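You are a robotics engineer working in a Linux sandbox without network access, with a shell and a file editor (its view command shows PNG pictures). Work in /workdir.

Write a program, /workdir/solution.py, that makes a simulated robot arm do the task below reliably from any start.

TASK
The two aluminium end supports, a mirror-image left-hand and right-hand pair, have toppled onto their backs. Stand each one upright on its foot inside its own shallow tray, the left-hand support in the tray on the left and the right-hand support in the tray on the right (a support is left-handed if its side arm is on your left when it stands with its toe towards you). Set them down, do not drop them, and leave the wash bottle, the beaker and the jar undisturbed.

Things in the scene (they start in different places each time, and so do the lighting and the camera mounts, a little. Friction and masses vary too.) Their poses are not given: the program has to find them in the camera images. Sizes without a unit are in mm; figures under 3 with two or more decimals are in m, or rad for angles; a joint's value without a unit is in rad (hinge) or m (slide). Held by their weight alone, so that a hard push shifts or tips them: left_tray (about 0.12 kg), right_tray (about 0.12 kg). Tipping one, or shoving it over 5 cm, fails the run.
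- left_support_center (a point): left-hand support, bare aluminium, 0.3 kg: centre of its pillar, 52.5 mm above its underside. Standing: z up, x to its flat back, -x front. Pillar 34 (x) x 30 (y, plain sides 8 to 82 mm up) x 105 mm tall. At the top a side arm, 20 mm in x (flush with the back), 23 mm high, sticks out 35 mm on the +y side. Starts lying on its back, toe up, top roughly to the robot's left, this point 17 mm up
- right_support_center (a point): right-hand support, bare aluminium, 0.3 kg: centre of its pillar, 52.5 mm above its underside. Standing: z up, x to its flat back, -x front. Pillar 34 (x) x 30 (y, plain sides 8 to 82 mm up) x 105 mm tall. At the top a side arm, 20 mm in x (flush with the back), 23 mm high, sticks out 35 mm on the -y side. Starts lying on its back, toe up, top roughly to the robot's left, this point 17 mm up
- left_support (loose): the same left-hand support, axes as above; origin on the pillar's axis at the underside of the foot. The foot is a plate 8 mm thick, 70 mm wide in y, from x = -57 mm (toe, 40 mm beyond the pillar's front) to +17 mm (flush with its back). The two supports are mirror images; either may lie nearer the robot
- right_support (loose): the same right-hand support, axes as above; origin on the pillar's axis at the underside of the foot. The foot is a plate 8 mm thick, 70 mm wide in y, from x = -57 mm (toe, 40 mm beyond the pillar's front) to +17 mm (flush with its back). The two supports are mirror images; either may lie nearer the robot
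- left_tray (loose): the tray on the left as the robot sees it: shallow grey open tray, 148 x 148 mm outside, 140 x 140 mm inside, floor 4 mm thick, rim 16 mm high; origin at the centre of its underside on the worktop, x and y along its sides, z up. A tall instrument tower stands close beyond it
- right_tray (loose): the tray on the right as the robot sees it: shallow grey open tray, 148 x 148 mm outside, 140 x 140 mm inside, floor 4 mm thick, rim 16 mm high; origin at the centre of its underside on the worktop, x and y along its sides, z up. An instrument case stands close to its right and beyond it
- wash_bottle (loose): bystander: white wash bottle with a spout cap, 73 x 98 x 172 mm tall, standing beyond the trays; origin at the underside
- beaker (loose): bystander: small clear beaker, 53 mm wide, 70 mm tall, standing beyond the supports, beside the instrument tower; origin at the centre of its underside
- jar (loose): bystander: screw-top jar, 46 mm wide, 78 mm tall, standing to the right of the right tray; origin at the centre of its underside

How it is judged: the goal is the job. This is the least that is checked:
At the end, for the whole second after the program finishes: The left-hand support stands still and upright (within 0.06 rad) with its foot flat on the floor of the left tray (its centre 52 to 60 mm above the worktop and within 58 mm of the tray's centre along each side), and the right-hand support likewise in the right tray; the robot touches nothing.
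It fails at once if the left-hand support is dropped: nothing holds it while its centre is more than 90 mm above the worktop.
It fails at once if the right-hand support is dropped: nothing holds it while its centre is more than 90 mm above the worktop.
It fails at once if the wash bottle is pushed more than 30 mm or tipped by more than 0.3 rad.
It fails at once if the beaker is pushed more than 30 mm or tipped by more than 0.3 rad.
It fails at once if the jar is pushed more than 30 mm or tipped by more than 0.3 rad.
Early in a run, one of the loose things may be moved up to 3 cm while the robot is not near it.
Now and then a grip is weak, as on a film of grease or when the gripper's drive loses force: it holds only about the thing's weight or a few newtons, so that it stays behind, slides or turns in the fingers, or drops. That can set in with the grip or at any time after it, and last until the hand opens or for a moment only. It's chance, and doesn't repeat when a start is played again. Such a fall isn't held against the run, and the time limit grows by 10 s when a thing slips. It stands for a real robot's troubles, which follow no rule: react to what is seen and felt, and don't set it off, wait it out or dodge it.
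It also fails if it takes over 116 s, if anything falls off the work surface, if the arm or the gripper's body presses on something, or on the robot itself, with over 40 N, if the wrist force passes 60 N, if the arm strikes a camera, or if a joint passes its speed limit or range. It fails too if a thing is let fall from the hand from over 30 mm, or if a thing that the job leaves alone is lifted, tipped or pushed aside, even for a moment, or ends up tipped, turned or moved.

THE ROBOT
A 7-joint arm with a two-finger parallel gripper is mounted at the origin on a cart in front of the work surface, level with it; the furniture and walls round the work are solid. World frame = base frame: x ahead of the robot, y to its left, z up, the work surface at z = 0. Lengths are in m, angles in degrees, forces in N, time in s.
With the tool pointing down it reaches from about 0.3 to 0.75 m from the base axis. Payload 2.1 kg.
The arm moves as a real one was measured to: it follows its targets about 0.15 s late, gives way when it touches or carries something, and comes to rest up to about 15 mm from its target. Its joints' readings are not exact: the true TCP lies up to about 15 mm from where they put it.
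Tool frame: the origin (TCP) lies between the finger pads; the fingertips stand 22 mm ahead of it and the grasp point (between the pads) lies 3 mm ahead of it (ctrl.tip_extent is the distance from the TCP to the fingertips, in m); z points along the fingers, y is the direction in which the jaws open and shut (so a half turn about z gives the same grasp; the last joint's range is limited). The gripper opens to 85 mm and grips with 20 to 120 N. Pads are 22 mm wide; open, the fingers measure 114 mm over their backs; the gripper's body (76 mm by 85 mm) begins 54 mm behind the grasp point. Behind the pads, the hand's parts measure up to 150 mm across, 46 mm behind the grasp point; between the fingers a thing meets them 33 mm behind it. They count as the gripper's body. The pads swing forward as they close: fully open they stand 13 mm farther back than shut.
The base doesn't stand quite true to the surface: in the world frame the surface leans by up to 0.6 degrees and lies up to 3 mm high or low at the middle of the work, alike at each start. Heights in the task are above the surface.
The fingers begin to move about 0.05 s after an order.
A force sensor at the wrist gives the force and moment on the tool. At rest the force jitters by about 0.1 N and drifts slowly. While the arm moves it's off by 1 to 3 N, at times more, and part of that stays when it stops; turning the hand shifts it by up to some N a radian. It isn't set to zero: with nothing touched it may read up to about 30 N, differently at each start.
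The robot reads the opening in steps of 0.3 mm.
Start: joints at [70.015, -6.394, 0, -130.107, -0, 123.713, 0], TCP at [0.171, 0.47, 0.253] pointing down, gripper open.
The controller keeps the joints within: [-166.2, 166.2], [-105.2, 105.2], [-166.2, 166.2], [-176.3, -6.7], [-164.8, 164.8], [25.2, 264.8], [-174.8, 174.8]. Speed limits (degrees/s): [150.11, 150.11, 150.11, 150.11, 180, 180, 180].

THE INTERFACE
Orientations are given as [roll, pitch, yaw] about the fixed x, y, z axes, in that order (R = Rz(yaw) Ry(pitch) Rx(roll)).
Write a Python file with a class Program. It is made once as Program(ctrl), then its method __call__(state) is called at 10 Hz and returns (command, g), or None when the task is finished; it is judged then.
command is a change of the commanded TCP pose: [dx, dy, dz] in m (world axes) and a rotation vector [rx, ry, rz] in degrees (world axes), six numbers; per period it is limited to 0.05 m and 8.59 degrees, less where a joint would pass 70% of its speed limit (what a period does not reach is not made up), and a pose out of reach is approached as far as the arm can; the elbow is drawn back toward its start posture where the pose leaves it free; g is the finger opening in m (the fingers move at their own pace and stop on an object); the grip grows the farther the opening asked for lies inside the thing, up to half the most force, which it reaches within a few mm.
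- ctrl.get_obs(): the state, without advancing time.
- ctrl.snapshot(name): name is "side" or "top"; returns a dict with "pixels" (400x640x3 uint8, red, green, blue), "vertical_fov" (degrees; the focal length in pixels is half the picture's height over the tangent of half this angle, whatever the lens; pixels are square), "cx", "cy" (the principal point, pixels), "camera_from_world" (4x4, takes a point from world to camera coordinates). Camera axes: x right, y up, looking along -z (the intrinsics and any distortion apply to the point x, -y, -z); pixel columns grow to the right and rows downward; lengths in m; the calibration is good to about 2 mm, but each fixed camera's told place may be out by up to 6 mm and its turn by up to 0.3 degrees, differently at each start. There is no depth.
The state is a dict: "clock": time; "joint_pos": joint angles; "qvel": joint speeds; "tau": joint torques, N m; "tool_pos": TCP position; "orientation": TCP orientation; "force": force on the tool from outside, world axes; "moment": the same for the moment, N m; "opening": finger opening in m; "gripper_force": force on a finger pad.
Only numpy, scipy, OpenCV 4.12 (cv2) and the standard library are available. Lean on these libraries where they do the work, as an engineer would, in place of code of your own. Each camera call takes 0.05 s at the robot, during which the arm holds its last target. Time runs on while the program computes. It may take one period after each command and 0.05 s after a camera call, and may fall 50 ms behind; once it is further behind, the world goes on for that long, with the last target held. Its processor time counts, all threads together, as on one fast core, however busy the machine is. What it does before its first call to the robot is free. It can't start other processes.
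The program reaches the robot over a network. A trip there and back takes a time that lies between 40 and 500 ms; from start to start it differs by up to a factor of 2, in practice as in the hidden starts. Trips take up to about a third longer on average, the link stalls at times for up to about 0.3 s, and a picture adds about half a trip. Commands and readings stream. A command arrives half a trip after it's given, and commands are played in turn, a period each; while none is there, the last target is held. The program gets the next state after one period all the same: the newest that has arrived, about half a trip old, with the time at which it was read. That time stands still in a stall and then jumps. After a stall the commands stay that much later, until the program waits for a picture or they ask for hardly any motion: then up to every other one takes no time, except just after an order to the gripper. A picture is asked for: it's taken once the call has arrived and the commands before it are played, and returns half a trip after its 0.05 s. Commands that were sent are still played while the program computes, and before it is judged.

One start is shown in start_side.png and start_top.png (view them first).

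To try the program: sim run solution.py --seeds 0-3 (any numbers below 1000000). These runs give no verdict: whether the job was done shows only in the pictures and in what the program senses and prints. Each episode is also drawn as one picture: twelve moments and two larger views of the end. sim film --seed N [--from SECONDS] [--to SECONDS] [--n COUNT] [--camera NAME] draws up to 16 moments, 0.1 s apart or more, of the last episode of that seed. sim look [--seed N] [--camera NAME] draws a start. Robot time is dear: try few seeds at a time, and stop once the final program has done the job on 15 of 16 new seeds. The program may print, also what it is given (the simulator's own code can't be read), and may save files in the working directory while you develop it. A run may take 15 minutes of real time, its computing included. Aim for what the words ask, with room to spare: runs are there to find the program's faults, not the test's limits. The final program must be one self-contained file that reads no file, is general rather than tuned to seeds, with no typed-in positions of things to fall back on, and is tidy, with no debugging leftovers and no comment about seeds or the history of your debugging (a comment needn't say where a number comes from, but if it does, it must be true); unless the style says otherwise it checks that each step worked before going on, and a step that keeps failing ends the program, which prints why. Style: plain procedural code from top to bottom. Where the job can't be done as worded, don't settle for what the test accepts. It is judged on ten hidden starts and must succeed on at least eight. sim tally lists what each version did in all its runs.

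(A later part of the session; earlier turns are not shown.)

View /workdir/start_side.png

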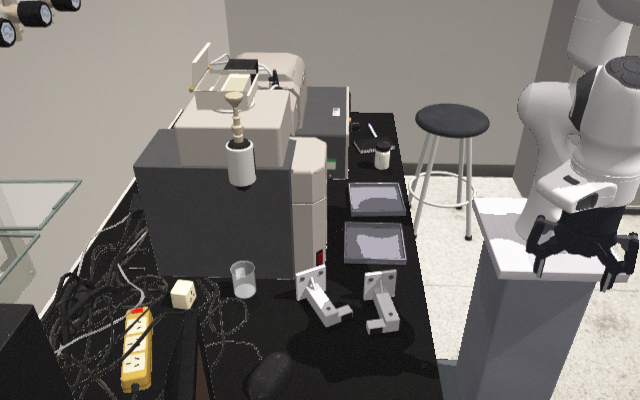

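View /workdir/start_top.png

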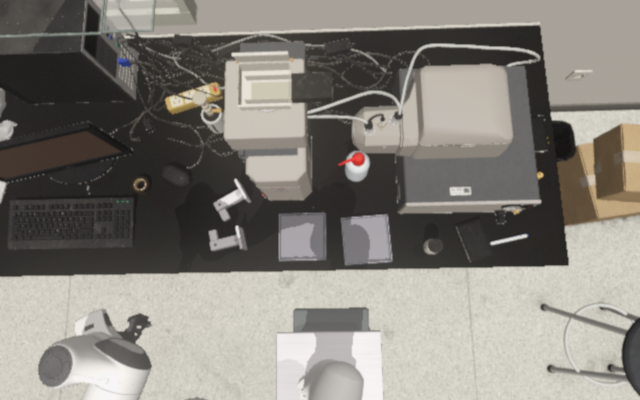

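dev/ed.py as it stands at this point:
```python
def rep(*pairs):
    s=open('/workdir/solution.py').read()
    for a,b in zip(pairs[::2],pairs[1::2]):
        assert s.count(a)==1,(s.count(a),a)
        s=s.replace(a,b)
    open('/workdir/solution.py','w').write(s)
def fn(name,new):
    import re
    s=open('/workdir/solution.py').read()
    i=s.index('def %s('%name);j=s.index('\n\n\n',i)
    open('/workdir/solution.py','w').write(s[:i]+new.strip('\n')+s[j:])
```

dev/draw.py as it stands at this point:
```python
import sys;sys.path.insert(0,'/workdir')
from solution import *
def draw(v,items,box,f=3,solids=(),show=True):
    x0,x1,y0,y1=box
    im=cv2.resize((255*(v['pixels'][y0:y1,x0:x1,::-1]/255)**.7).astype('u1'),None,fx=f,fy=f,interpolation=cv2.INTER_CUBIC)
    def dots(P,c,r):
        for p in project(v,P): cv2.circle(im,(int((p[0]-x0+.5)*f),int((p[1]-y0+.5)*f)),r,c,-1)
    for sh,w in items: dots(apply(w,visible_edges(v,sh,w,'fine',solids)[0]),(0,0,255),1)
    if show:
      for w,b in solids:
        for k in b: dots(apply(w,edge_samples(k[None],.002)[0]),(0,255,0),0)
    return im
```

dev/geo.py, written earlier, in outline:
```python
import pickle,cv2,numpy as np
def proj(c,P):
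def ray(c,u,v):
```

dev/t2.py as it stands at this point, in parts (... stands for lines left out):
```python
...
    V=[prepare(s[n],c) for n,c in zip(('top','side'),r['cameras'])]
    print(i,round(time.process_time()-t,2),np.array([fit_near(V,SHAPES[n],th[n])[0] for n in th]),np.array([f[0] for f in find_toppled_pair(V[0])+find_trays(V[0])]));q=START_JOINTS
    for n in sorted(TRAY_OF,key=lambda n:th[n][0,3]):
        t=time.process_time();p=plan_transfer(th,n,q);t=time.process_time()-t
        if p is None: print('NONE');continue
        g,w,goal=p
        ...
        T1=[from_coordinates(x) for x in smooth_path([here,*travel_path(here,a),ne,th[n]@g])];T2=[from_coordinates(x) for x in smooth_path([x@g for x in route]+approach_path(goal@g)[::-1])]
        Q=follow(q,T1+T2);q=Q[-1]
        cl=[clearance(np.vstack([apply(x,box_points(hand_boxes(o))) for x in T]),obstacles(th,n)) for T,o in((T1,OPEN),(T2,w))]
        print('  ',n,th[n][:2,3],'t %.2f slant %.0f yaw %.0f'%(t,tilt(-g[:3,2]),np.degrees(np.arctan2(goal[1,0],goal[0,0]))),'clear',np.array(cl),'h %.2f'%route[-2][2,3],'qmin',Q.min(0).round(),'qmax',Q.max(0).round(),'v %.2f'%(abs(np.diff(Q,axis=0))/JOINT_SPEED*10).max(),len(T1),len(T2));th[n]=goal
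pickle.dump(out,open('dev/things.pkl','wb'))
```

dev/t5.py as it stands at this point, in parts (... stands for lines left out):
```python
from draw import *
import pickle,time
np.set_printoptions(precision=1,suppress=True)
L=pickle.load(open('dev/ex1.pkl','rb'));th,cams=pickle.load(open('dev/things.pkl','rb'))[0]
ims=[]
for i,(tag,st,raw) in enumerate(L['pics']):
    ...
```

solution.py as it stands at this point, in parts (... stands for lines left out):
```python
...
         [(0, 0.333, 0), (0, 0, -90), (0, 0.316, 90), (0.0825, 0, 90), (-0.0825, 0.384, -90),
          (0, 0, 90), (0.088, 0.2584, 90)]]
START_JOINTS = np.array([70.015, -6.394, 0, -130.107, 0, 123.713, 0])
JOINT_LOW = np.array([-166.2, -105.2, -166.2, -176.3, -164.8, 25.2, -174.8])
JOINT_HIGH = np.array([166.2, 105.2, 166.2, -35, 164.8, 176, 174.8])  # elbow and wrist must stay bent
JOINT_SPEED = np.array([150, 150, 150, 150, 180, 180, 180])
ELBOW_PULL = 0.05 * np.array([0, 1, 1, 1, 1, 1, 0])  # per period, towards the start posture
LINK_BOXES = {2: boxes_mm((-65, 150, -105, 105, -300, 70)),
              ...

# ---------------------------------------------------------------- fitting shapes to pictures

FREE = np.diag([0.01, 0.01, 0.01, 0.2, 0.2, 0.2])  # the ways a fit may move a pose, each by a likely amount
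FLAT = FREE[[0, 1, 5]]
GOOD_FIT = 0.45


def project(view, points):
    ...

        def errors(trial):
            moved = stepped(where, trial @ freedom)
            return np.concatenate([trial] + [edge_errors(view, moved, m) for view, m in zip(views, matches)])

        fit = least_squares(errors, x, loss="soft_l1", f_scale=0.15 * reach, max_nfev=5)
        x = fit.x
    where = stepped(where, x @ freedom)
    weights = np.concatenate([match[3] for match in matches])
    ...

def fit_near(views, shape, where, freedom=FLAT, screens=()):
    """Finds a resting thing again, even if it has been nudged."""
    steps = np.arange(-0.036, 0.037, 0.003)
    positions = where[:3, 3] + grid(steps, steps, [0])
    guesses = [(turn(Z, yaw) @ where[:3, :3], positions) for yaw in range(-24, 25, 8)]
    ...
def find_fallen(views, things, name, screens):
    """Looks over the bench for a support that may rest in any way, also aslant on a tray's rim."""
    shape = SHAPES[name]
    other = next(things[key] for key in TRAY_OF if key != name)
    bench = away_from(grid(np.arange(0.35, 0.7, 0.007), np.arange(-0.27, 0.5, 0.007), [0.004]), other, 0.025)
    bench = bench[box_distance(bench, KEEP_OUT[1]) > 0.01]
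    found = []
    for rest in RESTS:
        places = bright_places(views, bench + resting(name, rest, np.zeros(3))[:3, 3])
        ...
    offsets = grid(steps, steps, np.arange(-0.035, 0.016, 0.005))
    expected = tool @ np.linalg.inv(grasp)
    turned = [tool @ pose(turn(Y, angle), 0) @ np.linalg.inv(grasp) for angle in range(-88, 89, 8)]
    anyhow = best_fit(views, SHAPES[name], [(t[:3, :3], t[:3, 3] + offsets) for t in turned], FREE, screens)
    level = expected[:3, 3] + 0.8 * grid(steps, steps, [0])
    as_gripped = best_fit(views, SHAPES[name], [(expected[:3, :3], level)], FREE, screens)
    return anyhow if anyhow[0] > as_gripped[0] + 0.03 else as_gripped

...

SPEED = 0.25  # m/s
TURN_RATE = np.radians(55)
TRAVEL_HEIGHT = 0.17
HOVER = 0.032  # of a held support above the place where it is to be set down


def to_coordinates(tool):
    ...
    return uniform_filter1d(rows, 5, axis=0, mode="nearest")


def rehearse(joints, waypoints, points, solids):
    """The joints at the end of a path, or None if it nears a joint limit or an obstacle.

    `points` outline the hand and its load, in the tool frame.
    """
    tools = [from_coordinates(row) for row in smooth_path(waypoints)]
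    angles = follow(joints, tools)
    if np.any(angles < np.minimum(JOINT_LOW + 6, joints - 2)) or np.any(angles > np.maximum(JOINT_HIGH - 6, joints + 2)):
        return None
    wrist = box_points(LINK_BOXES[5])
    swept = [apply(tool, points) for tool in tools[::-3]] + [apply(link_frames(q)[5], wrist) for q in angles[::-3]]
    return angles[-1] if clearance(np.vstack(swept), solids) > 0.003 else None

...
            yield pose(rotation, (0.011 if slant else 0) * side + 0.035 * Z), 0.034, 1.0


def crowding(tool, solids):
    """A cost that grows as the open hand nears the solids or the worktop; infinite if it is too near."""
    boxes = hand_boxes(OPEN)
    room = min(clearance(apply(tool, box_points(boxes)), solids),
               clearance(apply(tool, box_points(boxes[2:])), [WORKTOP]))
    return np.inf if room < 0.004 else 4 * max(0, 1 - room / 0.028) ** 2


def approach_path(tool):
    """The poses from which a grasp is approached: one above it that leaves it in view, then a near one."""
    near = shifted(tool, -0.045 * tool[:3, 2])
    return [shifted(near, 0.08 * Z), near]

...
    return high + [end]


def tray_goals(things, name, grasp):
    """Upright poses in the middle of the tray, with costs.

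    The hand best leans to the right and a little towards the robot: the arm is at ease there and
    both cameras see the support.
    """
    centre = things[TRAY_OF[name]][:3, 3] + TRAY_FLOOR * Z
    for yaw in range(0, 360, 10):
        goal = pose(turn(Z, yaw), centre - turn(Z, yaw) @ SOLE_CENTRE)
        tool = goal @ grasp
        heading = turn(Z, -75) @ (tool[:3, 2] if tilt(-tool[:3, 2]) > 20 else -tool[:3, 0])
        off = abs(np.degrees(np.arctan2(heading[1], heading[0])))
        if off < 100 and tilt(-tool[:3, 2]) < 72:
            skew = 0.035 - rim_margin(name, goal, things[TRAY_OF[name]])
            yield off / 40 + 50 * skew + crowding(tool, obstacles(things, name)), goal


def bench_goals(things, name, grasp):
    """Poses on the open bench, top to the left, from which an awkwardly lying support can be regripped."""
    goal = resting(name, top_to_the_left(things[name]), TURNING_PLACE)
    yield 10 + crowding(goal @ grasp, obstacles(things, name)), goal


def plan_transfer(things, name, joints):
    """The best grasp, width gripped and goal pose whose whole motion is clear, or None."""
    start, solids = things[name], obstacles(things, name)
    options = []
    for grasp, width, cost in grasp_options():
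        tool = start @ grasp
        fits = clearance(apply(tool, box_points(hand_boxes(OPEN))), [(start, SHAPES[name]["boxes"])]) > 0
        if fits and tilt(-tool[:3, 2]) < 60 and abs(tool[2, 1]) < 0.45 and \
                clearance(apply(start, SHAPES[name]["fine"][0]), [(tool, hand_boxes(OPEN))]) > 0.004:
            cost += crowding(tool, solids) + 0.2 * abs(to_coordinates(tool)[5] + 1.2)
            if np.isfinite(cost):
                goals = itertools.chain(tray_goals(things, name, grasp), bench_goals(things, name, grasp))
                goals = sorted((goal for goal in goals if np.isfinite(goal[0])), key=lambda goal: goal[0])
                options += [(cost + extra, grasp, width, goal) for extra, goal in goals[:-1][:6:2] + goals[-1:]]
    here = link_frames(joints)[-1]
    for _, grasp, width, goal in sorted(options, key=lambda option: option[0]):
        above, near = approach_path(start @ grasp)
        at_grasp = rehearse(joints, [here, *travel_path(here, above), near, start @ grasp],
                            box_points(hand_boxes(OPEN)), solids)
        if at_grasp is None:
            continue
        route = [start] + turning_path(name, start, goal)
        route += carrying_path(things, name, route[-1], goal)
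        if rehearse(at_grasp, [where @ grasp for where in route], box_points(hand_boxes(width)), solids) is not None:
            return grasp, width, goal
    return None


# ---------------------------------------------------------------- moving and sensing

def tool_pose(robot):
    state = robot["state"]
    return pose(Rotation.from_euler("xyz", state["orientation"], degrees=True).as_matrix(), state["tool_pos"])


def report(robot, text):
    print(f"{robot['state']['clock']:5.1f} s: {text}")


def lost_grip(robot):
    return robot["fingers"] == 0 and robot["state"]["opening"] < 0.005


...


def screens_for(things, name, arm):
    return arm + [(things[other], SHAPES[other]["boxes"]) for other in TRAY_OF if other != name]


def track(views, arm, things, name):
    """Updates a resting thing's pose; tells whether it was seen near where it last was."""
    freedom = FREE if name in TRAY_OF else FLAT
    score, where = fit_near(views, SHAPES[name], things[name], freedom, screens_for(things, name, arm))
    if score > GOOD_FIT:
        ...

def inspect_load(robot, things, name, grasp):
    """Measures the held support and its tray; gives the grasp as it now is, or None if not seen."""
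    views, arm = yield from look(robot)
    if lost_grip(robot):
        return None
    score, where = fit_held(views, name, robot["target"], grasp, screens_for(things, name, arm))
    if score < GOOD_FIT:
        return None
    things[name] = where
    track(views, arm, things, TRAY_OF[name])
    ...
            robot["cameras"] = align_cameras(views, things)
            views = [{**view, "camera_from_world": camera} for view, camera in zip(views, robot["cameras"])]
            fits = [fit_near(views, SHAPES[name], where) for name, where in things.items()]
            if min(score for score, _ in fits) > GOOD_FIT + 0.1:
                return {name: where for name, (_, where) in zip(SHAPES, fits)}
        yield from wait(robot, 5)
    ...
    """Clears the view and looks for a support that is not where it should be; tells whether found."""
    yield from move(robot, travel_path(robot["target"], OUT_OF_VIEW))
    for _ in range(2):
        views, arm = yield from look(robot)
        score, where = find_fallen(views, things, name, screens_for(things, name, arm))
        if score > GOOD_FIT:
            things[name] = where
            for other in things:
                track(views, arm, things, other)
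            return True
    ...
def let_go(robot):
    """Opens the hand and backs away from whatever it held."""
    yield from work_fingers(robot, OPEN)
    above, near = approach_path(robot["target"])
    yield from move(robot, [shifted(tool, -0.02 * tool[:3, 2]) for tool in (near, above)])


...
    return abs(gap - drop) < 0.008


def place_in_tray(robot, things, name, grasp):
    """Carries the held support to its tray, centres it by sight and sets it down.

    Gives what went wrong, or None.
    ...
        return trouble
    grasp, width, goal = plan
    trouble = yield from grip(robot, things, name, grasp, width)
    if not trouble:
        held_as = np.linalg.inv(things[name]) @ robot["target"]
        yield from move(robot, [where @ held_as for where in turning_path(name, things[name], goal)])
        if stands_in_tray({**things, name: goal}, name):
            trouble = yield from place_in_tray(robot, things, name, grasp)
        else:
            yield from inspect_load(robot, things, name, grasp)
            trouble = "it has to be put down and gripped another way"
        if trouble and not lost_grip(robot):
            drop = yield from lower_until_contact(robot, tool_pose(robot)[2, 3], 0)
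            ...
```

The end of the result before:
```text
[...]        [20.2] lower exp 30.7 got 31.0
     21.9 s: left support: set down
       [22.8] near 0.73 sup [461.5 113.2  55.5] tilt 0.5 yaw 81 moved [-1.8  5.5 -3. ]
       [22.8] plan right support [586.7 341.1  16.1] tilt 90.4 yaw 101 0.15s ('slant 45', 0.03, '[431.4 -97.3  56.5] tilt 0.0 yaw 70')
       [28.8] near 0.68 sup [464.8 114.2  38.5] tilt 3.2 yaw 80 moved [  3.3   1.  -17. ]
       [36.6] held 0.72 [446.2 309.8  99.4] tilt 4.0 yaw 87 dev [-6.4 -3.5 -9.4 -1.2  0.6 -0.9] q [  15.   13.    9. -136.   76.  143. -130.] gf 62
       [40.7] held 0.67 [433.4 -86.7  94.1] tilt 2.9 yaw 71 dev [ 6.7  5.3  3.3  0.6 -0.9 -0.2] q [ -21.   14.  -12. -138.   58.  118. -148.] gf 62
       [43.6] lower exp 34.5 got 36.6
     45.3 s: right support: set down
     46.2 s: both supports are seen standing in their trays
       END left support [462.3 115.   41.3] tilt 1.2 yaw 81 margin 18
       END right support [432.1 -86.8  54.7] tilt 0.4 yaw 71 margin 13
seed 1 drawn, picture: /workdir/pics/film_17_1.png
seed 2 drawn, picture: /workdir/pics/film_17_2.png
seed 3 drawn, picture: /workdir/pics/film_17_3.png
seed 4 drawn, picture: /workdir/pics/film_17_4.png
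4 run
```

View /workdir/pics/film_17_3.png

View /workdir/pics/film_17_2.png

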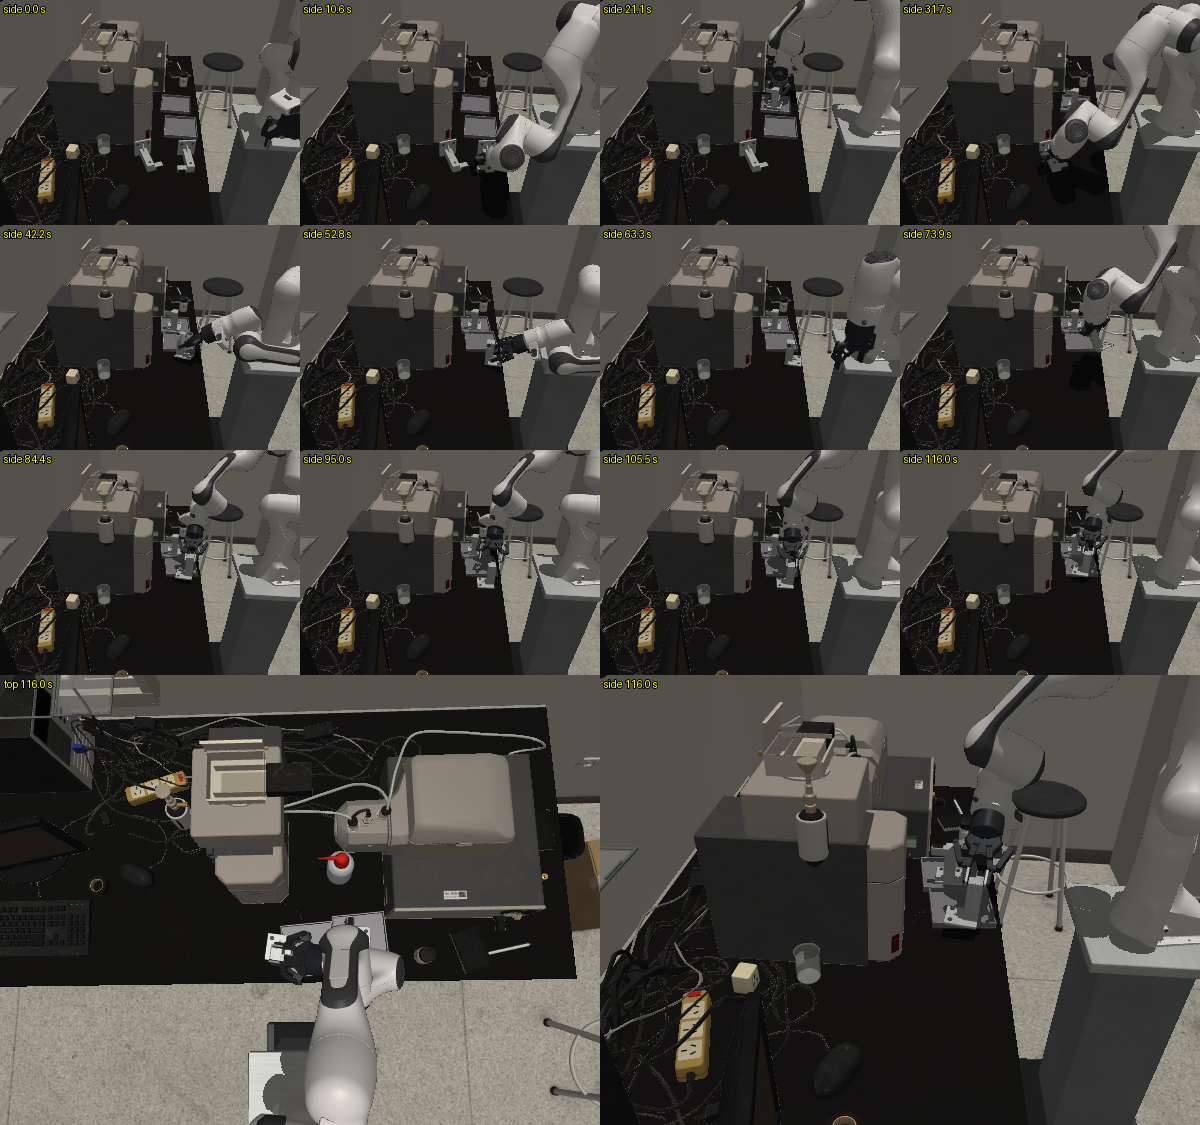

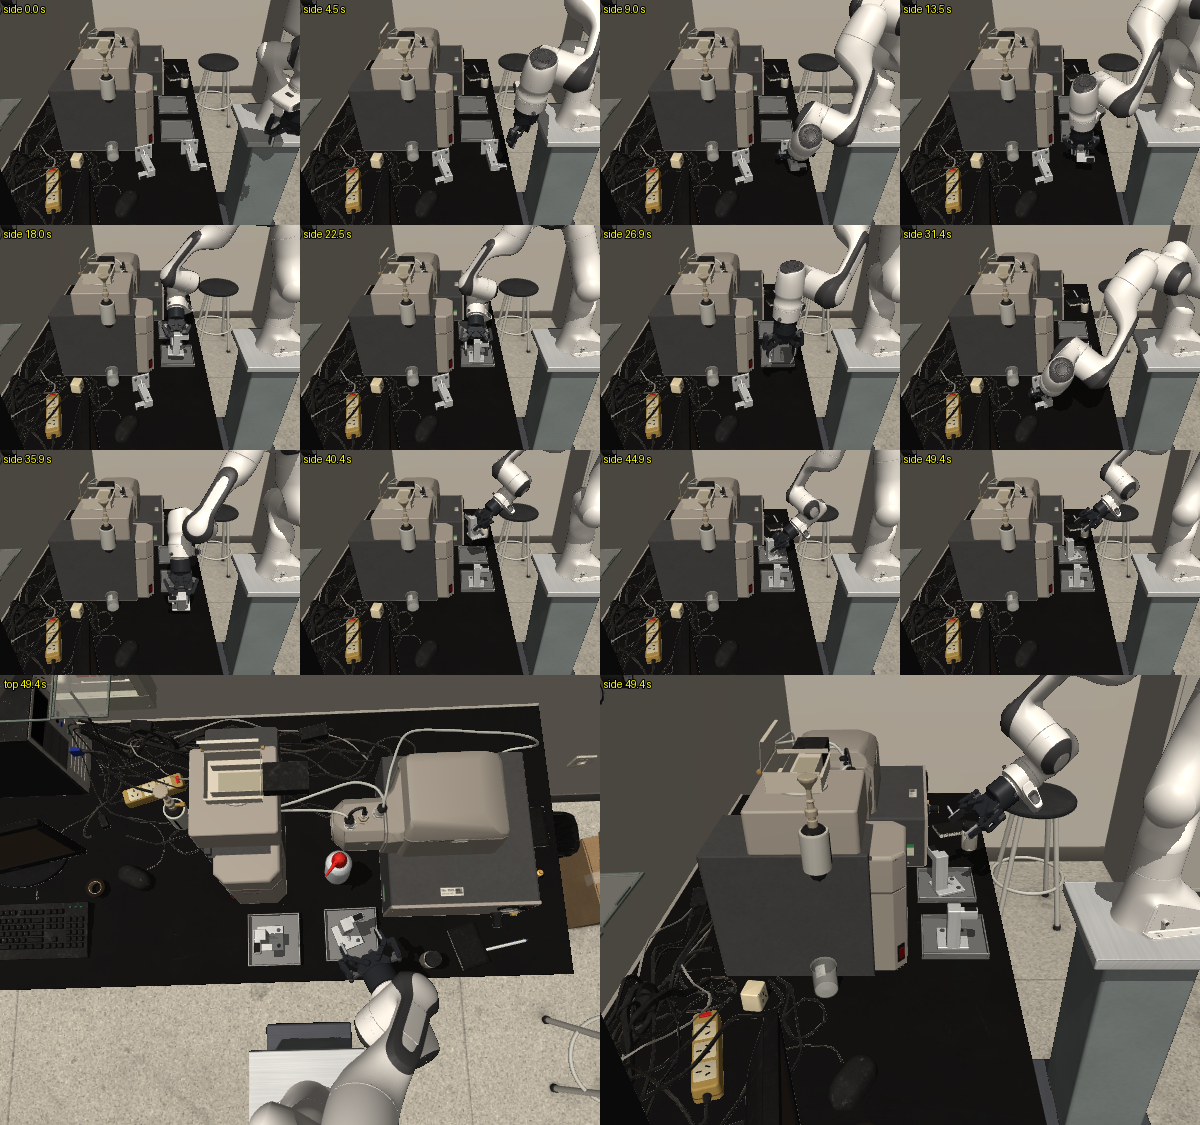

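```bash
cd /workdir/dev; python3 - <<'E'
from ed import *
rep('''JOINT_LOW = np.array([-166.2, -105.2, -166.2, -176.3, -164.8, 25.2, -174.8])
JOINT_HIGH = np.array([166.2, 105.2, 166.2, -35, 164.8, 176, 174.8])  # elbow and wrist must stay bent
''','''# The joints' ranges, narrowed so that the elbow stays up and neither it nor the wrist straightens.
JOINT_LOW = np.array([-120, -70, -75, -170, -155, 35, -167])
JOINT_HIGH = np.array([130, 95, 75, -38, 155, 170, 167])
''',
'''    if np.any(angles < np.minimum(JOINT_LOW + 6, joints - 2)) or np.any(angles > np.maximum(JOINT_HIGH - 6, joints + 2)):''',
'''    if np.any((angles < np.minimum(JOINT_LOW, joints - 2)) | (angles > np.maximum(JOINT_HIGH, joints + 2))):''',
'''FREE = np.diag([0.01, 0.01, 0.01, 0.2, 0.2, 0.2])  # the ways a fit may move a pose, each by a likely amount
FLAT = FREE[[0, 1, 5]]
GOOD_FIT = 0.45
''','''# The ways in which a fit may move a pose, each by a likely amount. One camera alone tells height
# poorly, so it is held back wherever the arm may hide the thing from the other.
FREE = np.diag([0.01, 0.01, 0.01, 0.2, 0.2, 0.2])
STEADY = np.diag([0.01, 0.01, 0.002, 0.2, 0.2, 0.2])
FLAT = FREE[[0, 1, 5]]
GOOD_FIT = 0.48
''',
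'''            return np.concatenate([trial] + [edge_errors(view, moved, m) for view, m in zip(views, matches)])

        fit = least_squares(errors, x, loss="soft_l1", f_scale=0.15 * reach, max_nfev=5)
''','''            pixels = np.concatenate([edge_errors(view, moved, match) for view, match in zip(views, matches)])
            return np.r_[trial, pixels / (1 + (pixels / (0.2 * reach)) ** 2) ** 0.25]  # stray edges count less

        fit = least_squares(errors, x, max_nfev=5, method="lm")
'''.replace(', max_nfev=5, method="lm"',', ftol=1e-2, method="lm"'),
'steps = np.arange(-0.036, 0.037, 0.003)','steps = np.arange(-0.048, 0.049, 0.003)',
'''    as_gripped = best_fit(views, SHAPES[name], [(expected[:3, :3], level)], FREE, screens)''','''    as_gripped = best_fit(views, SHAPES[name], [(expected[:3, :3], level)], STEADY, screens)''',
'''for t in turned], FREE, screens)''','''for t in turned], STEADY, screens)''',
'GOOD_FIT + 0.1','GOOD_FIT + 0.08',
'freedom = FREE if name in TRAY_OF else FLAT','freedom = STEADY if name in TRAY_OF else FLAT',
'''        fits = clearance(apply(tool, box_points(hand_boxes(OPEN))), [(start, SHAPES[name]["boxes"])]) > 0
        if fits and tilt(-tool[:3, 2]) < 60 and abs(tool[2, 1]) < 0.45 and \\
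                clearance(apply(start, SHAPES[name]["fine"][0]), [(tool, hand_boxes(OPEN))]) > 0.004:
            cost += crowding(tool, solids) + 0.2 * abs(to_coordinates(tool)[5] + 1.2)
            if np.isfinite(cost):
                goals = itertools.chain(tray_goals(things, name, grasp), bench_goals(things, name, grasp))
                goals = sorted((goal for goal in goals if np.isfinite(goal[0])), key=lambda goal: goal[0])
                options += [(cost + extra, grasp, width, goal) for extra, goal in goals[:-1][:6:2] + goals[-1:]]
''','''        pass
''',
'''    near = shifted(tool, -0.045 * tool[:3, 2])''','''    near = shifted(tool, -0.05 * tool[:3, 2])''',
'''    above, near = approach_path(robot["target"])
    yield from move(robot, [shifted(tool, -0.02 * tool[:3, 2]) for tool in (near, above)])''',
'''    yield from move(robot, approach_path(robot["target"])[::-1])''',
'''        views, arm = yield from look(robot)
        for missing in [key for key in TRAY_OF if not track(views, arm, things, key)]:
            if not (yield from relocate(robot, things, missing)):
                report(robot, f"stopping: the {missing} is nowhere to be seen")
                return
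''','''        if not trouble:
            views, arm = yield from look(robot)
            if all(track(views, arm, things, key) for key in TRAY_OF):
                continue
        if not (yield from relocate(robot, things, name)):
            report(robot, "stopping: a support is nowhere to be seen")
            return
''')
fn('crowding','''
def crowding(tool, solids):
    """A cost that grows as the open hand, at or backed off from a pose, nears the solids or the worktop."""
    boxes = hand_boxes(OPEN)
    outline = np.vstack([apply(where, box_points(boxes)) for where in (tool, approach_path(tool)[1])])
    room = min(clearance(outline, solids), clearance(apply(tool, box_points(boxes[2:])), [WORKTOP]) + 0.005)
    return np.inf if room < 0.004 else 4 * max(0, 1 - room / 0.028) ** 2
''')
fn('tray_goals','''
def tray_goals(things, name, grasp):
    """Upright poses in the middle of the tray that leave room for the hand, with costs, cheapest first.

    The hand best leans to the right and a little towards the robot: the arm is at ease there and
    both cameras see the support.
    """
    tray = things[TRAY_OF[name]]
    goals = []
    for yaw in range(0, 360, 10):
        goal = pose(turn(Z, yaw), tray[:3, 3] + TRAY_FLOOR * Z - turn(Z, yaw) @ SOLE_CENTRE)
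        tool = goal @ grasp
        slant = tilt(-tool[:3, 2])
        heading = turn(Z, -75) @ (tool[:3, 2] if slant > 20 else -tool[:3, 0])
        off = abs(np.degrees(np.arctan2(heading[1], heading[0])))
        if slant < 72 and off < (60 if slant > 20 else 180):
            skew = 0.035 - rim_margin(name, goal, tray)
            goals.append((off / 30 + 50 * skew + crowding(tool, obstacles(things, name)), goal))
    return cheapest_first(goals)
''')
fn('bench_goals','''
def cheapest_first(options):
    return sorted((option for option in options if np.isfinite(option[0])), key=lambda option: option[0])
''')
fn('plan_transfer','''
def plan_transfer(things, name, joints):
    """The best grasp, width gripped and goal pose whose whole motion is clear, or None.

    The goal is in the tray if possible, else on the open bench, where it can be gripped another way.
    """
    start, solids = things[name], obstacles(things, name)
    on_bench = resting(name, top_to_the_left(start), TURNING_PLACE)
    options = []
    for grasp, width, cost in grasp_options():
        tool = start @ grasp
        from_above = tilt(-tool[:3, 2]) < 60 and abs(tool[2, 1]) < 0.45
        if from_above and clearance(SHAPES[name]["fine"][0], [(grasp, hand_boxes(OPEN))]) > 0.004:
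            cost += crowding(tool, solids) + 0.2 * abs(to_coordinates(tool)[5] - EASY_TWIST)
            if np.isfinite(cost):
                goals = tray_goals(things, name, grasp)[:6:2] + [(10 + crowding(on_bench @ grasp, solids), on_bench)]
                options += [(cost + extra, grasp, width, goal) for extra, goal in goals]
    here = link_frames(joints)[-1]
    for _, grasp, width, goal in cheapest_first(options):
        above, near = approach_path(start @ grasp)
        at_grasp = rehearse(joints, [here, *travel_path(here, above), near, start @ grasp], OPEN, solids)
        if at_grasp is not None:
            route = [start] + turning_path(name, start, goal)
            route += carrying_path(things, name, route[-1], goal)
            if rehearse(at_grasp, [where @ grasp for where in route], width, solids) is not None:
                return grasp, width, goal
    return None


def plan_carry(things, name, grasp, width, joints):
    """Clear tool waypoints that bring the held support upright over the middle of its tray, or None."""
    start = things[name]
    for _, goal in tray_goals(things, name, grasp):
        route = [shifted(goal, HOVER * Z)]
        if np.linalg.norm(step_between(start, goal)[:2]) > 0.05:
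            route = carrying_path(things, name, start, route[0])
        waypoints = [where @ grasp for where in route]
        if rehearse(joints, [start @ grasp, *waypoints], width, obstacles(things, name)) is not None:
            return waypoints
    return None
''')
rep('''def rehearse(joints, waypoints, points, solids):
    """The joints at the end of a path, or None if it nears a joint limit or an obstacle.

    `points` outline the hand and its load, in the tool frame.
    """
''','''def rehearse(joints, waypoints, opening, solids):
    """The joints at the end of a path, or None if a joint nears its limit or the hand an obstacle."""
''','''    wrist = box_points(LINK_BOXES[5])
    swept = [apply(tool, points) for''','''    hand, wrist = box_points(hand_boxes(opening)), box_points(LINK_BOXES[5])
    swept = [apply(tool, hand) for''',
'TRAVEL_HEIGHT = 0.17\n','TRAVEL_HEIGHT = 0.17\nEASY_TWIST = -1.2  # of the two ways round for a grasp, the one that keeps the wrist\'s handle off the tower\n',
'''place_in_tray(robot, things, name, grasp)
''','''place_in_tray(robot, things, name, grasp, width)
''')
fn('relocate','''
def relocate(robot, things, lost):
    """Clears the view and finds everything anew after a mishap; tells whether both supports were seen."""
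    yield from move(robot, travel_path(robot["target"], OUT_OF_VIEW))
    other = next(name for name in TRAY_OF if name != lost)
    for _ in range(2):
        views, arm = yield from look(robot)
        known = {name: things[name] for name in things if name != lost}
        missing = [lost] if track(views, arm, known, other) else [other, lost]
        for name in missing:
            known.pop(name, None)
            score, where = find_fallen(views, known, name, screens_for(known, name, arm))
            if score > GOOD_FIT:
                known[name] = where
        if len(known) == len(things):
            things.update(known)
            for tray in TRAY_OF.values():
                track(views, arm, things, tray)
            return True
    return False
''')
rep('''    other = next(things[key] for key in TRAY_OF if key != name)
    bench = away_from(grid(np.arange(0.35, 0.7, 0.007), np.arange(-0.27, 0.5, 0.007), [0.004]), other, 0.025)
    bench = bench[box_distance(bench, KEEP_OUT[1]) > 0.01]
''','''    bench = grid(np.arange(0.35, 0.7, 0.007), np.arange(-0.27, 0.5, 0.007), [TRAY_FLOOR])
    bench = bench[box_distance(bench, KEEP_OUT[1]) > 0.01]
    for other in TRAY_OF.keys() & things.keys():
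        bench = away_from(bench, things[other], 0.025)
''','''for other in TRAY_OF if other != name]''','''for other in TRAY_OF if other in things and other != name]''')
fn('place_in_tray','''
def place_in_tray(robot, things, name, grasp, width):
    """Carries the held support to its tray, centres it by sight and sets it down.

    Gives what went wrong, or None.
    """
    for margin in (0.014, 0.014, 0.011, 0.008, 0.006):
        grasp = yield from inspect_load(robot, things, name, grasp)
        if grasp is None:
            return "it slipped from the fingers"
        if tilt(things[name][:3, 2]) < 4 and rim_margin(name, things[name], things[TRAY_OF[name]]) > margin:
            if (yield from set_down(robot, things, name, TRAY_FLOOR)):
                return None
            waypoints = [shifted(robot["target"], HOVER * Z)]
        else:
            waypoints = plan_carry(things, name, grasp, width, robot["joints"])
            if waypoints is None:
                return "it cannot be stood in its tray as it is now held"
        yield from move(robot, waypoints)
    return "it would not settle over its tray"
''')
E
cat > t6.py <<'E'
from draw import *
from geo import S
import pickle,time,sys
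np.set_printoptions(precision=0,suppress=True)
TH=pickle.load(open('dev/things.pkl','rb'))
def render(v,solids,blur,rng,erase=False):
    px=v['pixels'].astype('f4');w,b=solids[0];uv=project(v,apply(w,box_points(b)));lo=(uv.min(0)-6).astype(int);hi=np.minimum((uv.max(0)+6).astype(int),[640,400])
    g=grid(np.arange(lo[1],hi[1]),np.arange(lo[0],hi[0]));C=np.linalg.inv(v['camera_from_world'])
    d=np.c_[(g[:,1]-v['cx'])/v['focal'],-(g[:,0]-v['cy'])/v['focal'],-np.ones(len(g))]@C[:3,:3].T
    T=np.full(len(g),9.);col=np.zeros(len(g));a=np.zeros(len(g))
    for k,(w,bs) in enumerate(solids):
        o=apply(np.linalg.inv(w),C[:3,3]);dl=d@w[:3,:3]+1e-12
        for j,(l,h) in enumerate(bs):
            t0=np.minimum((l-o)/dl,(h-o)/dl);t1=np.maximum((l-o)/dl,(h-o)/dl).min(1);ax=t0.argmax(1);t=t0.max(1);hit=(t<t1)&(t<T)
            nl=-np.eye(3)[ax]*np.sign(dl);n=nl@w[:3,:3].T;c=110+125*np.clip(n@[-.2,.35,.9],0,1)+12*n[:,0]
            if j==2: c[nl[:,2]>0]=25
            T[hit]=t[hit];col[hit]=c[hit];a[hit]=k==0
    sh=(hi-lo)[::-1];a=a.reshape(sh);col=col.reshape(sh)*a;roi=px[lo[1]:hi[1],lo[0]:hi[0]]
    if erase: a=cv2.dilate(a,np.ones((9,9)));col=a*np.percentile(roi,30)
    a,col=[cv2.GaussianBlur(x,(0,0),blur) for x in(a,col)];roi[:]=roi*(1-a[...,None])+(col+a*rng.normal(0,2,a.shape))[...,None]
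    return prepare({**v,'pixels':px.clip(0,255).astype('u1')})
for i in range(int(sys.argv[1]),int(sys.argv[2])):
    rng=np.random.default_rng(i);k=i%12;th,cams=TH[k];th=dict(th);V=[prepare(S[k][n],c) for n,c in zip(('top','side'),cams)]
    n=min(TRAY_OF,key=lambda n:th[n][0,3]);B=SHAPES[n]['boxes'];V=[render(v,[(th[n],B)],b,rng,1) for v,b in zip(V,(.9,.4))]
    r=rng.integers(5);rest=[ON_BACK,np.eye(3),turn(Y,-112),turn(X,102 if n[0]=='l' else -102),turn(X,-80 if n[0]=='l' else 80)][r]
    while 1:
        p=np.array([rng.uniform(.4,.51),rng.uniform(-.15,.42),0]);R=turn(Z,rng.uniform(0,360))@rest;w=resting(n,R,p+.004*Z*(p[1]<.17));ob=obstacles(th,n)
        for _ in range(30):
            ok=clearance(apply(w,edge_samples(B,.002)[0]),ob)>0
            if ok or p[1]>.2: break
            w=resting(n,turn(np.r_[rng.normal(0,1,2),0],9)@R,p+.002*Z)
        if ok: break
    V=[render(v,[(w,B)]+ob[1:],b,rng) for v,b in zip(V,(.9,.4))]
    kn={a:b for a,b in th.items() if a!=n};t=time.process_time();sc,e=find_fallen(V,kn,n,screens_for(kn,n,[]));t=time.process_time()-t
    d=step_between(w,e);th[n]=w;q=follow(START_JOINTS,[from_coordinates(x) for x in smooth_path([link_frames(START_JOINTS)[-1],OUT_OF_VIEW])])[-1]
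    t2=time.process_time();pl=plan_transfer(th,n,q);t2=time.process_time()-t2
    print(i,['back','up','front','armup','armdown'][r],w[:3,3]*1e3,'hd %.0f'%np.degrees(np.arctan2(w[1,2],w[0,2])),'sc %.2f err %.0fmm %.0fdeg t %.1f'%(sc,1e3*np.linalg.norm(d[:3]),57*np.linalg.norm(d[3:]),t),'BAD true %.2f'%refine(V,SHAPES[n],w,FREE)[0] if np.linalg.norm(d[3:])>.15 else '','| t %.1f'%t2,pl and ('slant %.0f'%tilt(-pl[0][:3,2]),pl[1],'tray' if stands_in_tray({**th,n:pl[2]},n) else 'bench'),flush=True)
E
cd ..; export OPENBLAS_NUM_THREADS=1; sed -i 's/FREE if k/STEADY if k/' dev/t5.py; python3 dev/t5.py | cut -c1-110 >dev/o5 & python3 dev/t2.py | cut -c1-82 > dev/o2 & python3 dev/t6.py 0 20 >dev/o6 & python3 dev/t6.py 20 40 > dev/o7; wait; cat dev/o5 dev/o2 dev/o6 dev/o7
```

```text
0 None left support 0.85 [-0.2 -0.1 -0. ] right support 0.82 [ 0.  -0.2 -0.6] left tray 0.86 [ 0.  -0.3  0. ] 
1 above left support 0.80 [ 0.1 -0.3  0.8] right support 0.82 [-0.1 -0.3 -0.7] left tray 0.84 [ 9.5 12.9  0. ]
2 pre left support 0.73 [ 0.1 -0.6  1.8] right support 0.82 [ 0.1 -0.2 -0.6] left tray 0.85 [ 9.5 12.9  0. ] r
3 touch left support 0.81 [ 0.2 -0.3 -0.8] right support 0.82 [-0.  -0.2 -0.6] left tray 0.86 [ 9.5 12.9  0. ]
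    1 0.52 [-10.7  -4.8   0.    1.7   3.4  -3. ] 0.0754 0.07s
    2 0.77 [-9.5 -4.9  0.6  0.4  0.7 -0.9] 0.0759 0.15s
4 lift right support 0.82 [-0.  -0.3 -0.6] left tray 0.85 [ 9.5 12.8  0. ] right tray 0.84 [-0.  0.  0.]
    1 0.75 [-4.5 10.4 -0.8 -2.1  1.4 -0.4] 0.0956 0.10s
    2 0.75 [-4.5 10.4 -0.8 -2.1  1.4 -0.4] 0.0956 0.14s
5 turn right support 0.82 [-0.  -0.3 -0.6] left tray 0.79 [10.  12.7  0. ] right tray 0.83 [-0.2  0.1  0. ]
    1 0.73 [-1.9 14.2 -0.8 -0.7  0.6 -0.5] 0.0844 0.10s
    2 0.74 [ -3.    0.6 -10.2   0.5   0.6   0.4] 0.0751 0.18s
6 carry right support 0.82 [ 0.  -0.2 -0.6] left tray 0.83 [ 9.8 14.1  0. ] right tray 0.69 [ 1.2 -1.7  0. ]
    1 0.71 [-1.1 13.1 -0.9  0.   0.6  1. ] 0.065 0.09s
    2 0.73 [ -3.   -2.1 -10.9  -2.5   1.5  -1.9] 0.0549 0.19s
7 set right support 0.82 [ 0.  -0.1 -0.5] left tray 0.83 [ 9.7 14.1  0. ] right tray 0.74 [ 1.3 -1.7  0. ]
8 away left support 0.78 [0.3 3.9 0.6] right support 0.82 [-0.  -0.3 -0.6] left tray 0.85 [ 9.6 13.9  0. ] rig
9 above left support 0.76 [0.9 3.9 1.5] right support 0.78 [-0.1 -0.7 -0.3] left tray 0.84 [ 9.5 13.   0. ] ri
10 pre left support 0.64 [-25.1 -27.6   0. ] right support 0.67 [-0.5 -0.   0.2] left tray 0.80 [ 9.3 12.7  0.
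11 touch left support 0.63 [-25.  -27.7   0.1] right support 0.75 [ 0.3  0.6 -0.3] left tray 0.82 [ 9.5 12.8  
    1 0.63 [-5.3 -4.  -0.6 -1.8  5.7 -2.6] 0.0737 0.09s
    2 0.74 [-3.7 -3.8 -1.8  0.8  2.1 -0.1] 0.0725 0.16s
12 lift left support 0.64 [-25.  -27.7   0.1] left tray 0.80 [ 9.3 12.8  0. ] right tray 0.80 [-0.3  0.2  0. ]
    1 0.71 [-3.3 10.9 -1.6  0.1 -0.1  0.3] 0.1827 0.11s
    2 0.76 [-4.4  1.8 -7.2  1.7  0.1  0.4] 0.1771 0.18s
13 turn left support 0.71 [-0.3  4.   0.3] left tray 0.81 [10.1 12.6  0. ] right tray 0.81 [-0.3  0.3  0. ]
    1 0.73 [ 4.8 16.3 -0.7 -1.9 -1.3 -3.7] 0.0855 0.09s
    2 0.74 [ 4.1  3.1 -6.4 -0.1 -1.   0. ] 0.0798 0.18s
14 carry left support 0.79 [0.3 4.2 0.7] left tray 0.86 [ 9.5 13.   0. ] right tray 0.84 [0.3 0.7 0. ]
    1 0.75 [ 2.4 15.  -0.5 -4.7  0.3 -3.9] 0.0665 0.10s
    2 0.75 [ 2.1  2.9 -6.2 -0.9  0.6 -2.1] 0.0607 0.18s
15 set left support 0.79 [0.3 4.2 0.6] left tray 0.86 [ 9.5 13.   0. ] right tray 0.84 [0.4 0.7 0. ]
16 away left support 0.79 [0.3 4.2 0.7] right support 0.80 [ 0.5 -0.1 -3.3] left tray 0.86 [ 9.5 13.   0. ] ri
0 0.97 [0.841 0.826 0.861 0.847] [0.778 0.766 0.804 0.799]
   left support [0.43  0.299] t 0.14 slant 55 yaw 80 clear [0.066 0.035] h 0.10 qm
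   right support [0.59  0.342] t 0.16 slant 45 yaw 80 clear [0.03  0.033] h 0.20 q
1 0.98 [0.794 0.824 0.874 0.869] [0.761 0.782 0.806 0.813]
   right support [0.412 0.349] t 0.15 slant 45 yaw 60 clear [0.038 0.026] h 0.10 q
   left support [0.564 0.303] t 0.14 slant 55 yaw 80 clear [0.02  0.031] h 0.10 qm
2 0.99 [0.831 0.801 0.84  0.853] [0.794 0.692 0.79  0.789]
   left support [0.414 0.282] t 0.15 slant 55 yaw 80 clear [0.081 0.037] h 0.10 qm
   right support [0.588 0.315] t 0.23 slant 55 yaw 40 clear [0.031 0.022] h 0.20 q
3 0.96 [0.794 0.826 0.856 0.836] [0.729 0.801 0.804 0.792]
   right support [0.406 0.292] t 0.13 slant 45 yaw 60 clear [0.034 0.021] h 0.10 q
   left support [0.569 0.304] t 0.12 slant 45 yaw 80 clear [0.028 0.041] h 0.10 qm
4 0.79 [0.823 0.806 0.866 0.862] [0.784 0.742 0.813 0.819]
   left support [0.416 0.3  ] t 0.14 slant 55 yaw 80 clear [0.072 0.042] h 0.10 qm
   right support [0.587 0.342] t 0.17 slant 45 yaw 70 clear [0.029 0.02 ] h 0.20 q
5 0.94 [0.818 0.786 0.875 0.859] [0.793 0.746 0.809 0.808]
   left support [0.424 0.328] t 0.15 slant 55 yaw 80 clear [0.06  0.047] h 0.10 qm
   right support [0.577 0.287] t 0.16 slant 45 yaw 70 clear [0.029 0.02 ] h 0.20 q
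6 0.95 [0.837 0.82  0.866 0.854] [0.795 0.743 0.818 0.814]
   left support [0.416 0.302] t 0.14 slant 55 yaw 80 clear [0.104 0.047] h 0.10 qm
   right support [0.608 0.325] t 0.16 slant 45 yaw 50 clear [0.026 0.034] h 0.20 q
7 0.97 [0.799 0.808 0.85  0.849] [0.772 0.766 0.797 0.814]
   right support [0.406 0.338] t 0.15 slant 45 yaw 70 clear [0.069 0.027] h 0.10 q
   left support [0.587 0.344] t 0.15 slant 45 yaw 80 clear [0.02  0.028] h 0.10 qm
8 0.89 [0.816 0.804 0.86  0.846] [0.767 0.717 0.798 0.791]
   left support [0.395 0.34 ] t 0.13 slant 55 yaw 80 clear [0.118 0.046] h 0.10 qm
   right support [0.6   0.301] t 0.15 slant 45 yaw 80 clear [0.034 0.028] h 0.20 q
9 0.84 [0.775 0.811 0.872 0.864] [0.758 0.786 0.807 0.804]
   right support [0.428 0.328] t 0.14 slant 45 yaw 50 clear [0.01  0.032] h 0.10 q
   left support [0.565 0.304] t 0.15 slant 55 yaw 70 clear [0.03  0.035] h 0.10 qm
10 0.97 [0.833 0.807 0.853 0.861] [0.794 0.774 0.802 0.813]
   left support [0.437 0.296] t 0.15 slant 55 yaw 80 clear [0.035 0.034] h 0.10 qm
   right support [0.576 0.284] t 0.15 slant 55 yaw 40 clear [0.03  0.041] h 0.20 q
11 0.91 [0.825 0.813 0.841 0.84 ] [0.807 0.761 0.8   0.803]
   left support [0.412 0.313] t 0.14 slant 55 yaw 80 clear [0.072 0.044] h 0.10 qm
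   right support [0.585 0.345] t 0.16 slant 45 yaw 70 clear [0.035 0.028] h 0.20 q
0 armdown [444. 111.  58.] hd 42 sc 0.77 err 0mm 1deg t 1.7  | t 0.0 None
1 armdown [424. -30.  57.] hd 144 sc 0.77 err 0mm 0deg t 1.8  | t 0.3 ('slant 55', 0.034, 'tray')
2 front [451.  80.  50.] hd -131 sc 0.70 err 1mm 1deg t 1.8  | t 0.5 ('slant 90', 0.03, 'bench')
3 back [416. 272.  17.] hd -10 sc 0.83 err 0mm 1deg t 1.7  | t 0.1 None
4 back [505. 328.  17.] hd -160 sc 0.83 err 0mm 0deg t 1.7  | t 0.5 ('slant 90', 0.03, 'bench')
5 armup [465. 247.  26.] hd -60 sc 0.84 err 0mm 0deg t 1.8  | t 0.1 ('slant 90', 0.034, 'bench')
6 back [407.  72.  31.] hd -5 sc 0.66 err 0mm 1deg t 1.9  | t 0.1 None
7 armdown [448. 261.  44.] hd -18 sc 0.85 err 0mm 1deg t 1.8  | t 0.1 ('slant 62', 0.034, 'tray')
8 back [444. 335.  17.] hd -150 sc 0.84 err 0mm 0deg t 1.7  | t 0.4 ('slant 90', 0.03, 'bench')
9 front [448. 370.  36.] hd 83 sc 0.91 err 0mm 0deg t 1.9  | t 0.3 ('slant 62', 0.03, 'bench')
10 back [417. 217.  17.] hd -26 sc 0.83 err 0mm 1deg t 1.9  | t 0.0 None
11 back [447.  38.  33.] hd -124 sc 0.77 err 0mm 0deg t 1.9  | t 0.5 ('slant 90', 0.03, 'bench')
12 up [447. 116.  56.] hd 0 sc 0.71 err 0mm 1deg t 1.7  | t 0.4 ('slant 0', 0.034, 'tray')
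13 armdown [452. 418.  44.] hd -35 sc 0.81 err 0mm 0deg t 1.7  | t 0.2 ('slant 55', 0.034, 'tray')
14 up [454. 245.  52.] hd 0 sc 0.78 err 0mm 0deg t 1.8  | t 0.4 ('slant 55', 0.03, 'tray')
15 armup [404. 212.  26.] hd -159 sc 0.84 err 0mm 0deg t 1.8  | t 0.0 None
16 armdown [431. 300.  44.] hd -78 sc 0.84 err 0mm 1deg t 1.8  | t 0.2 ('slant 55', 0.034, 'tray')
17 back [446. 144.  42.] hd -2 sc 0.51 err 90mm 178deg t 1.6 BAD true 0.58 | t 0.1 None
18 armdown [420. 290.  44.] hd 88 sc 0.79 err 1mm 1deg t 1.7  | t 0.2 ('slant 55', 0.034, 'tray')
19 front [458.  76.  44.] hd -97 sc 0.55 err 50mm 91deg t 1.8 BAD true 0.53 | t 0.1 ('slant 90', 0.03, 'bench')
20 back [443. 256.  17.] hd -11 sc 0.84 err 0mm 1deg t 1.9  | t 0.1 ('slant 90', 0.03, 'bench')
21 front [432.  85.  47.] hd 42 sc 0.78 err 0mm 1deg t 1.8  | t 0.0 None
22 up [ 476. -106.   64.] hd -146 sc 0.60 err 45mm 65deg t 1.8 BAD true 0.75 | t 0.9 ('slant 0', 0.034, 'tray')
23 back [ 465. -135.   35.] hd 39 sc 0.79 err 0mm 1deg t 1.7  | t 0.1 ('slant 62', 0.03, 'tray')
24 up [414.  88.  59.] hd -128 sc 0.49 err 208mm 152deg t 1.6 BAD true 0.69 | t 0.1 ('slant 45', 0.03, 'tray')
25 armdown [482. 129.  48.] hd -10 sc 0.79 err 2mm 1deg t 1.7  | t 0.2 None
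26 armdown [ 411. -130.   51.] hd 53 sc 0.76 err 0mm 0deg t 1.8  | t 0.2 ('slant 90', 0.034, 'bench')
27 back [ 429. -130.   39.] hd -118 sc 0.78 err 0mm 0deg t 1.8  | t 0.7 ('slant 62', 0.03, 'tray')
28 up [ 430. -129.   56.] hd 0 sc 0.75 err 1mm 0deg t 1.5  | t 0.3 ('slant 45', 0.034, 'tray')
29 back [421.  13.  38.] hd 61 sc 0.82 err 1mm 1deg t 1.8  | t 0.5 ('slant 55', 0.03, 'bench')
30 armdown [471. 155.  52.] hd 13 sc 0.83 err 1mm 2deg t 1.9  | t 0.0 None
31 front [508. 371.  36.] hd -74 sc 0.80 err 0mm 0deg t 2.0  | t 0.0 None
32 up [420. 258.  52.] hd 0 sc 0.82 err 0mm 0deg t 1.9  | t 0.6 ('slant 0', 0.034, 'tray')
33 armdown [437.  15.  53.] hd -49 sc 0.80 err 0mm 1deg t 1.6  | t 0.1 ('slant 90', 0.034, 'bench')
34 armdown [485. 236.  44.] hd 110 sc 0.77 err 0mm 0deg t 1.9  | t 0.2 ('slant 55', 0.034, 'tray')
35 armdown [402. 281.  44.] hd -127 sc 0.88 err 0mm 0deg t 1.9  | t 0.7 ('slant 90', 0.034, 'bench')
36 front [476. 276.  36.] hd -35 sc 0.82 err 0mm 0deg t 1.8  | t 0.0 None
37 armup [418. 362.  26.] hd -66 sc 0.81 err 0mm 0deg t 1.7  | t 0.2 ('slant 90', 0.034, 'bench')
38 back [415. 370.  17.] hd 150 sc 0.78 err 0mm 0deg t 1.7  | t 0.1 ('slant 55', 0.03, 'tray')
39 up [424. 199.  52.] hd 0 sc 0.79 err 0mm 0deg t 1.8  | t 0.4 ('slant 0', 0.034, 'tray')
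```

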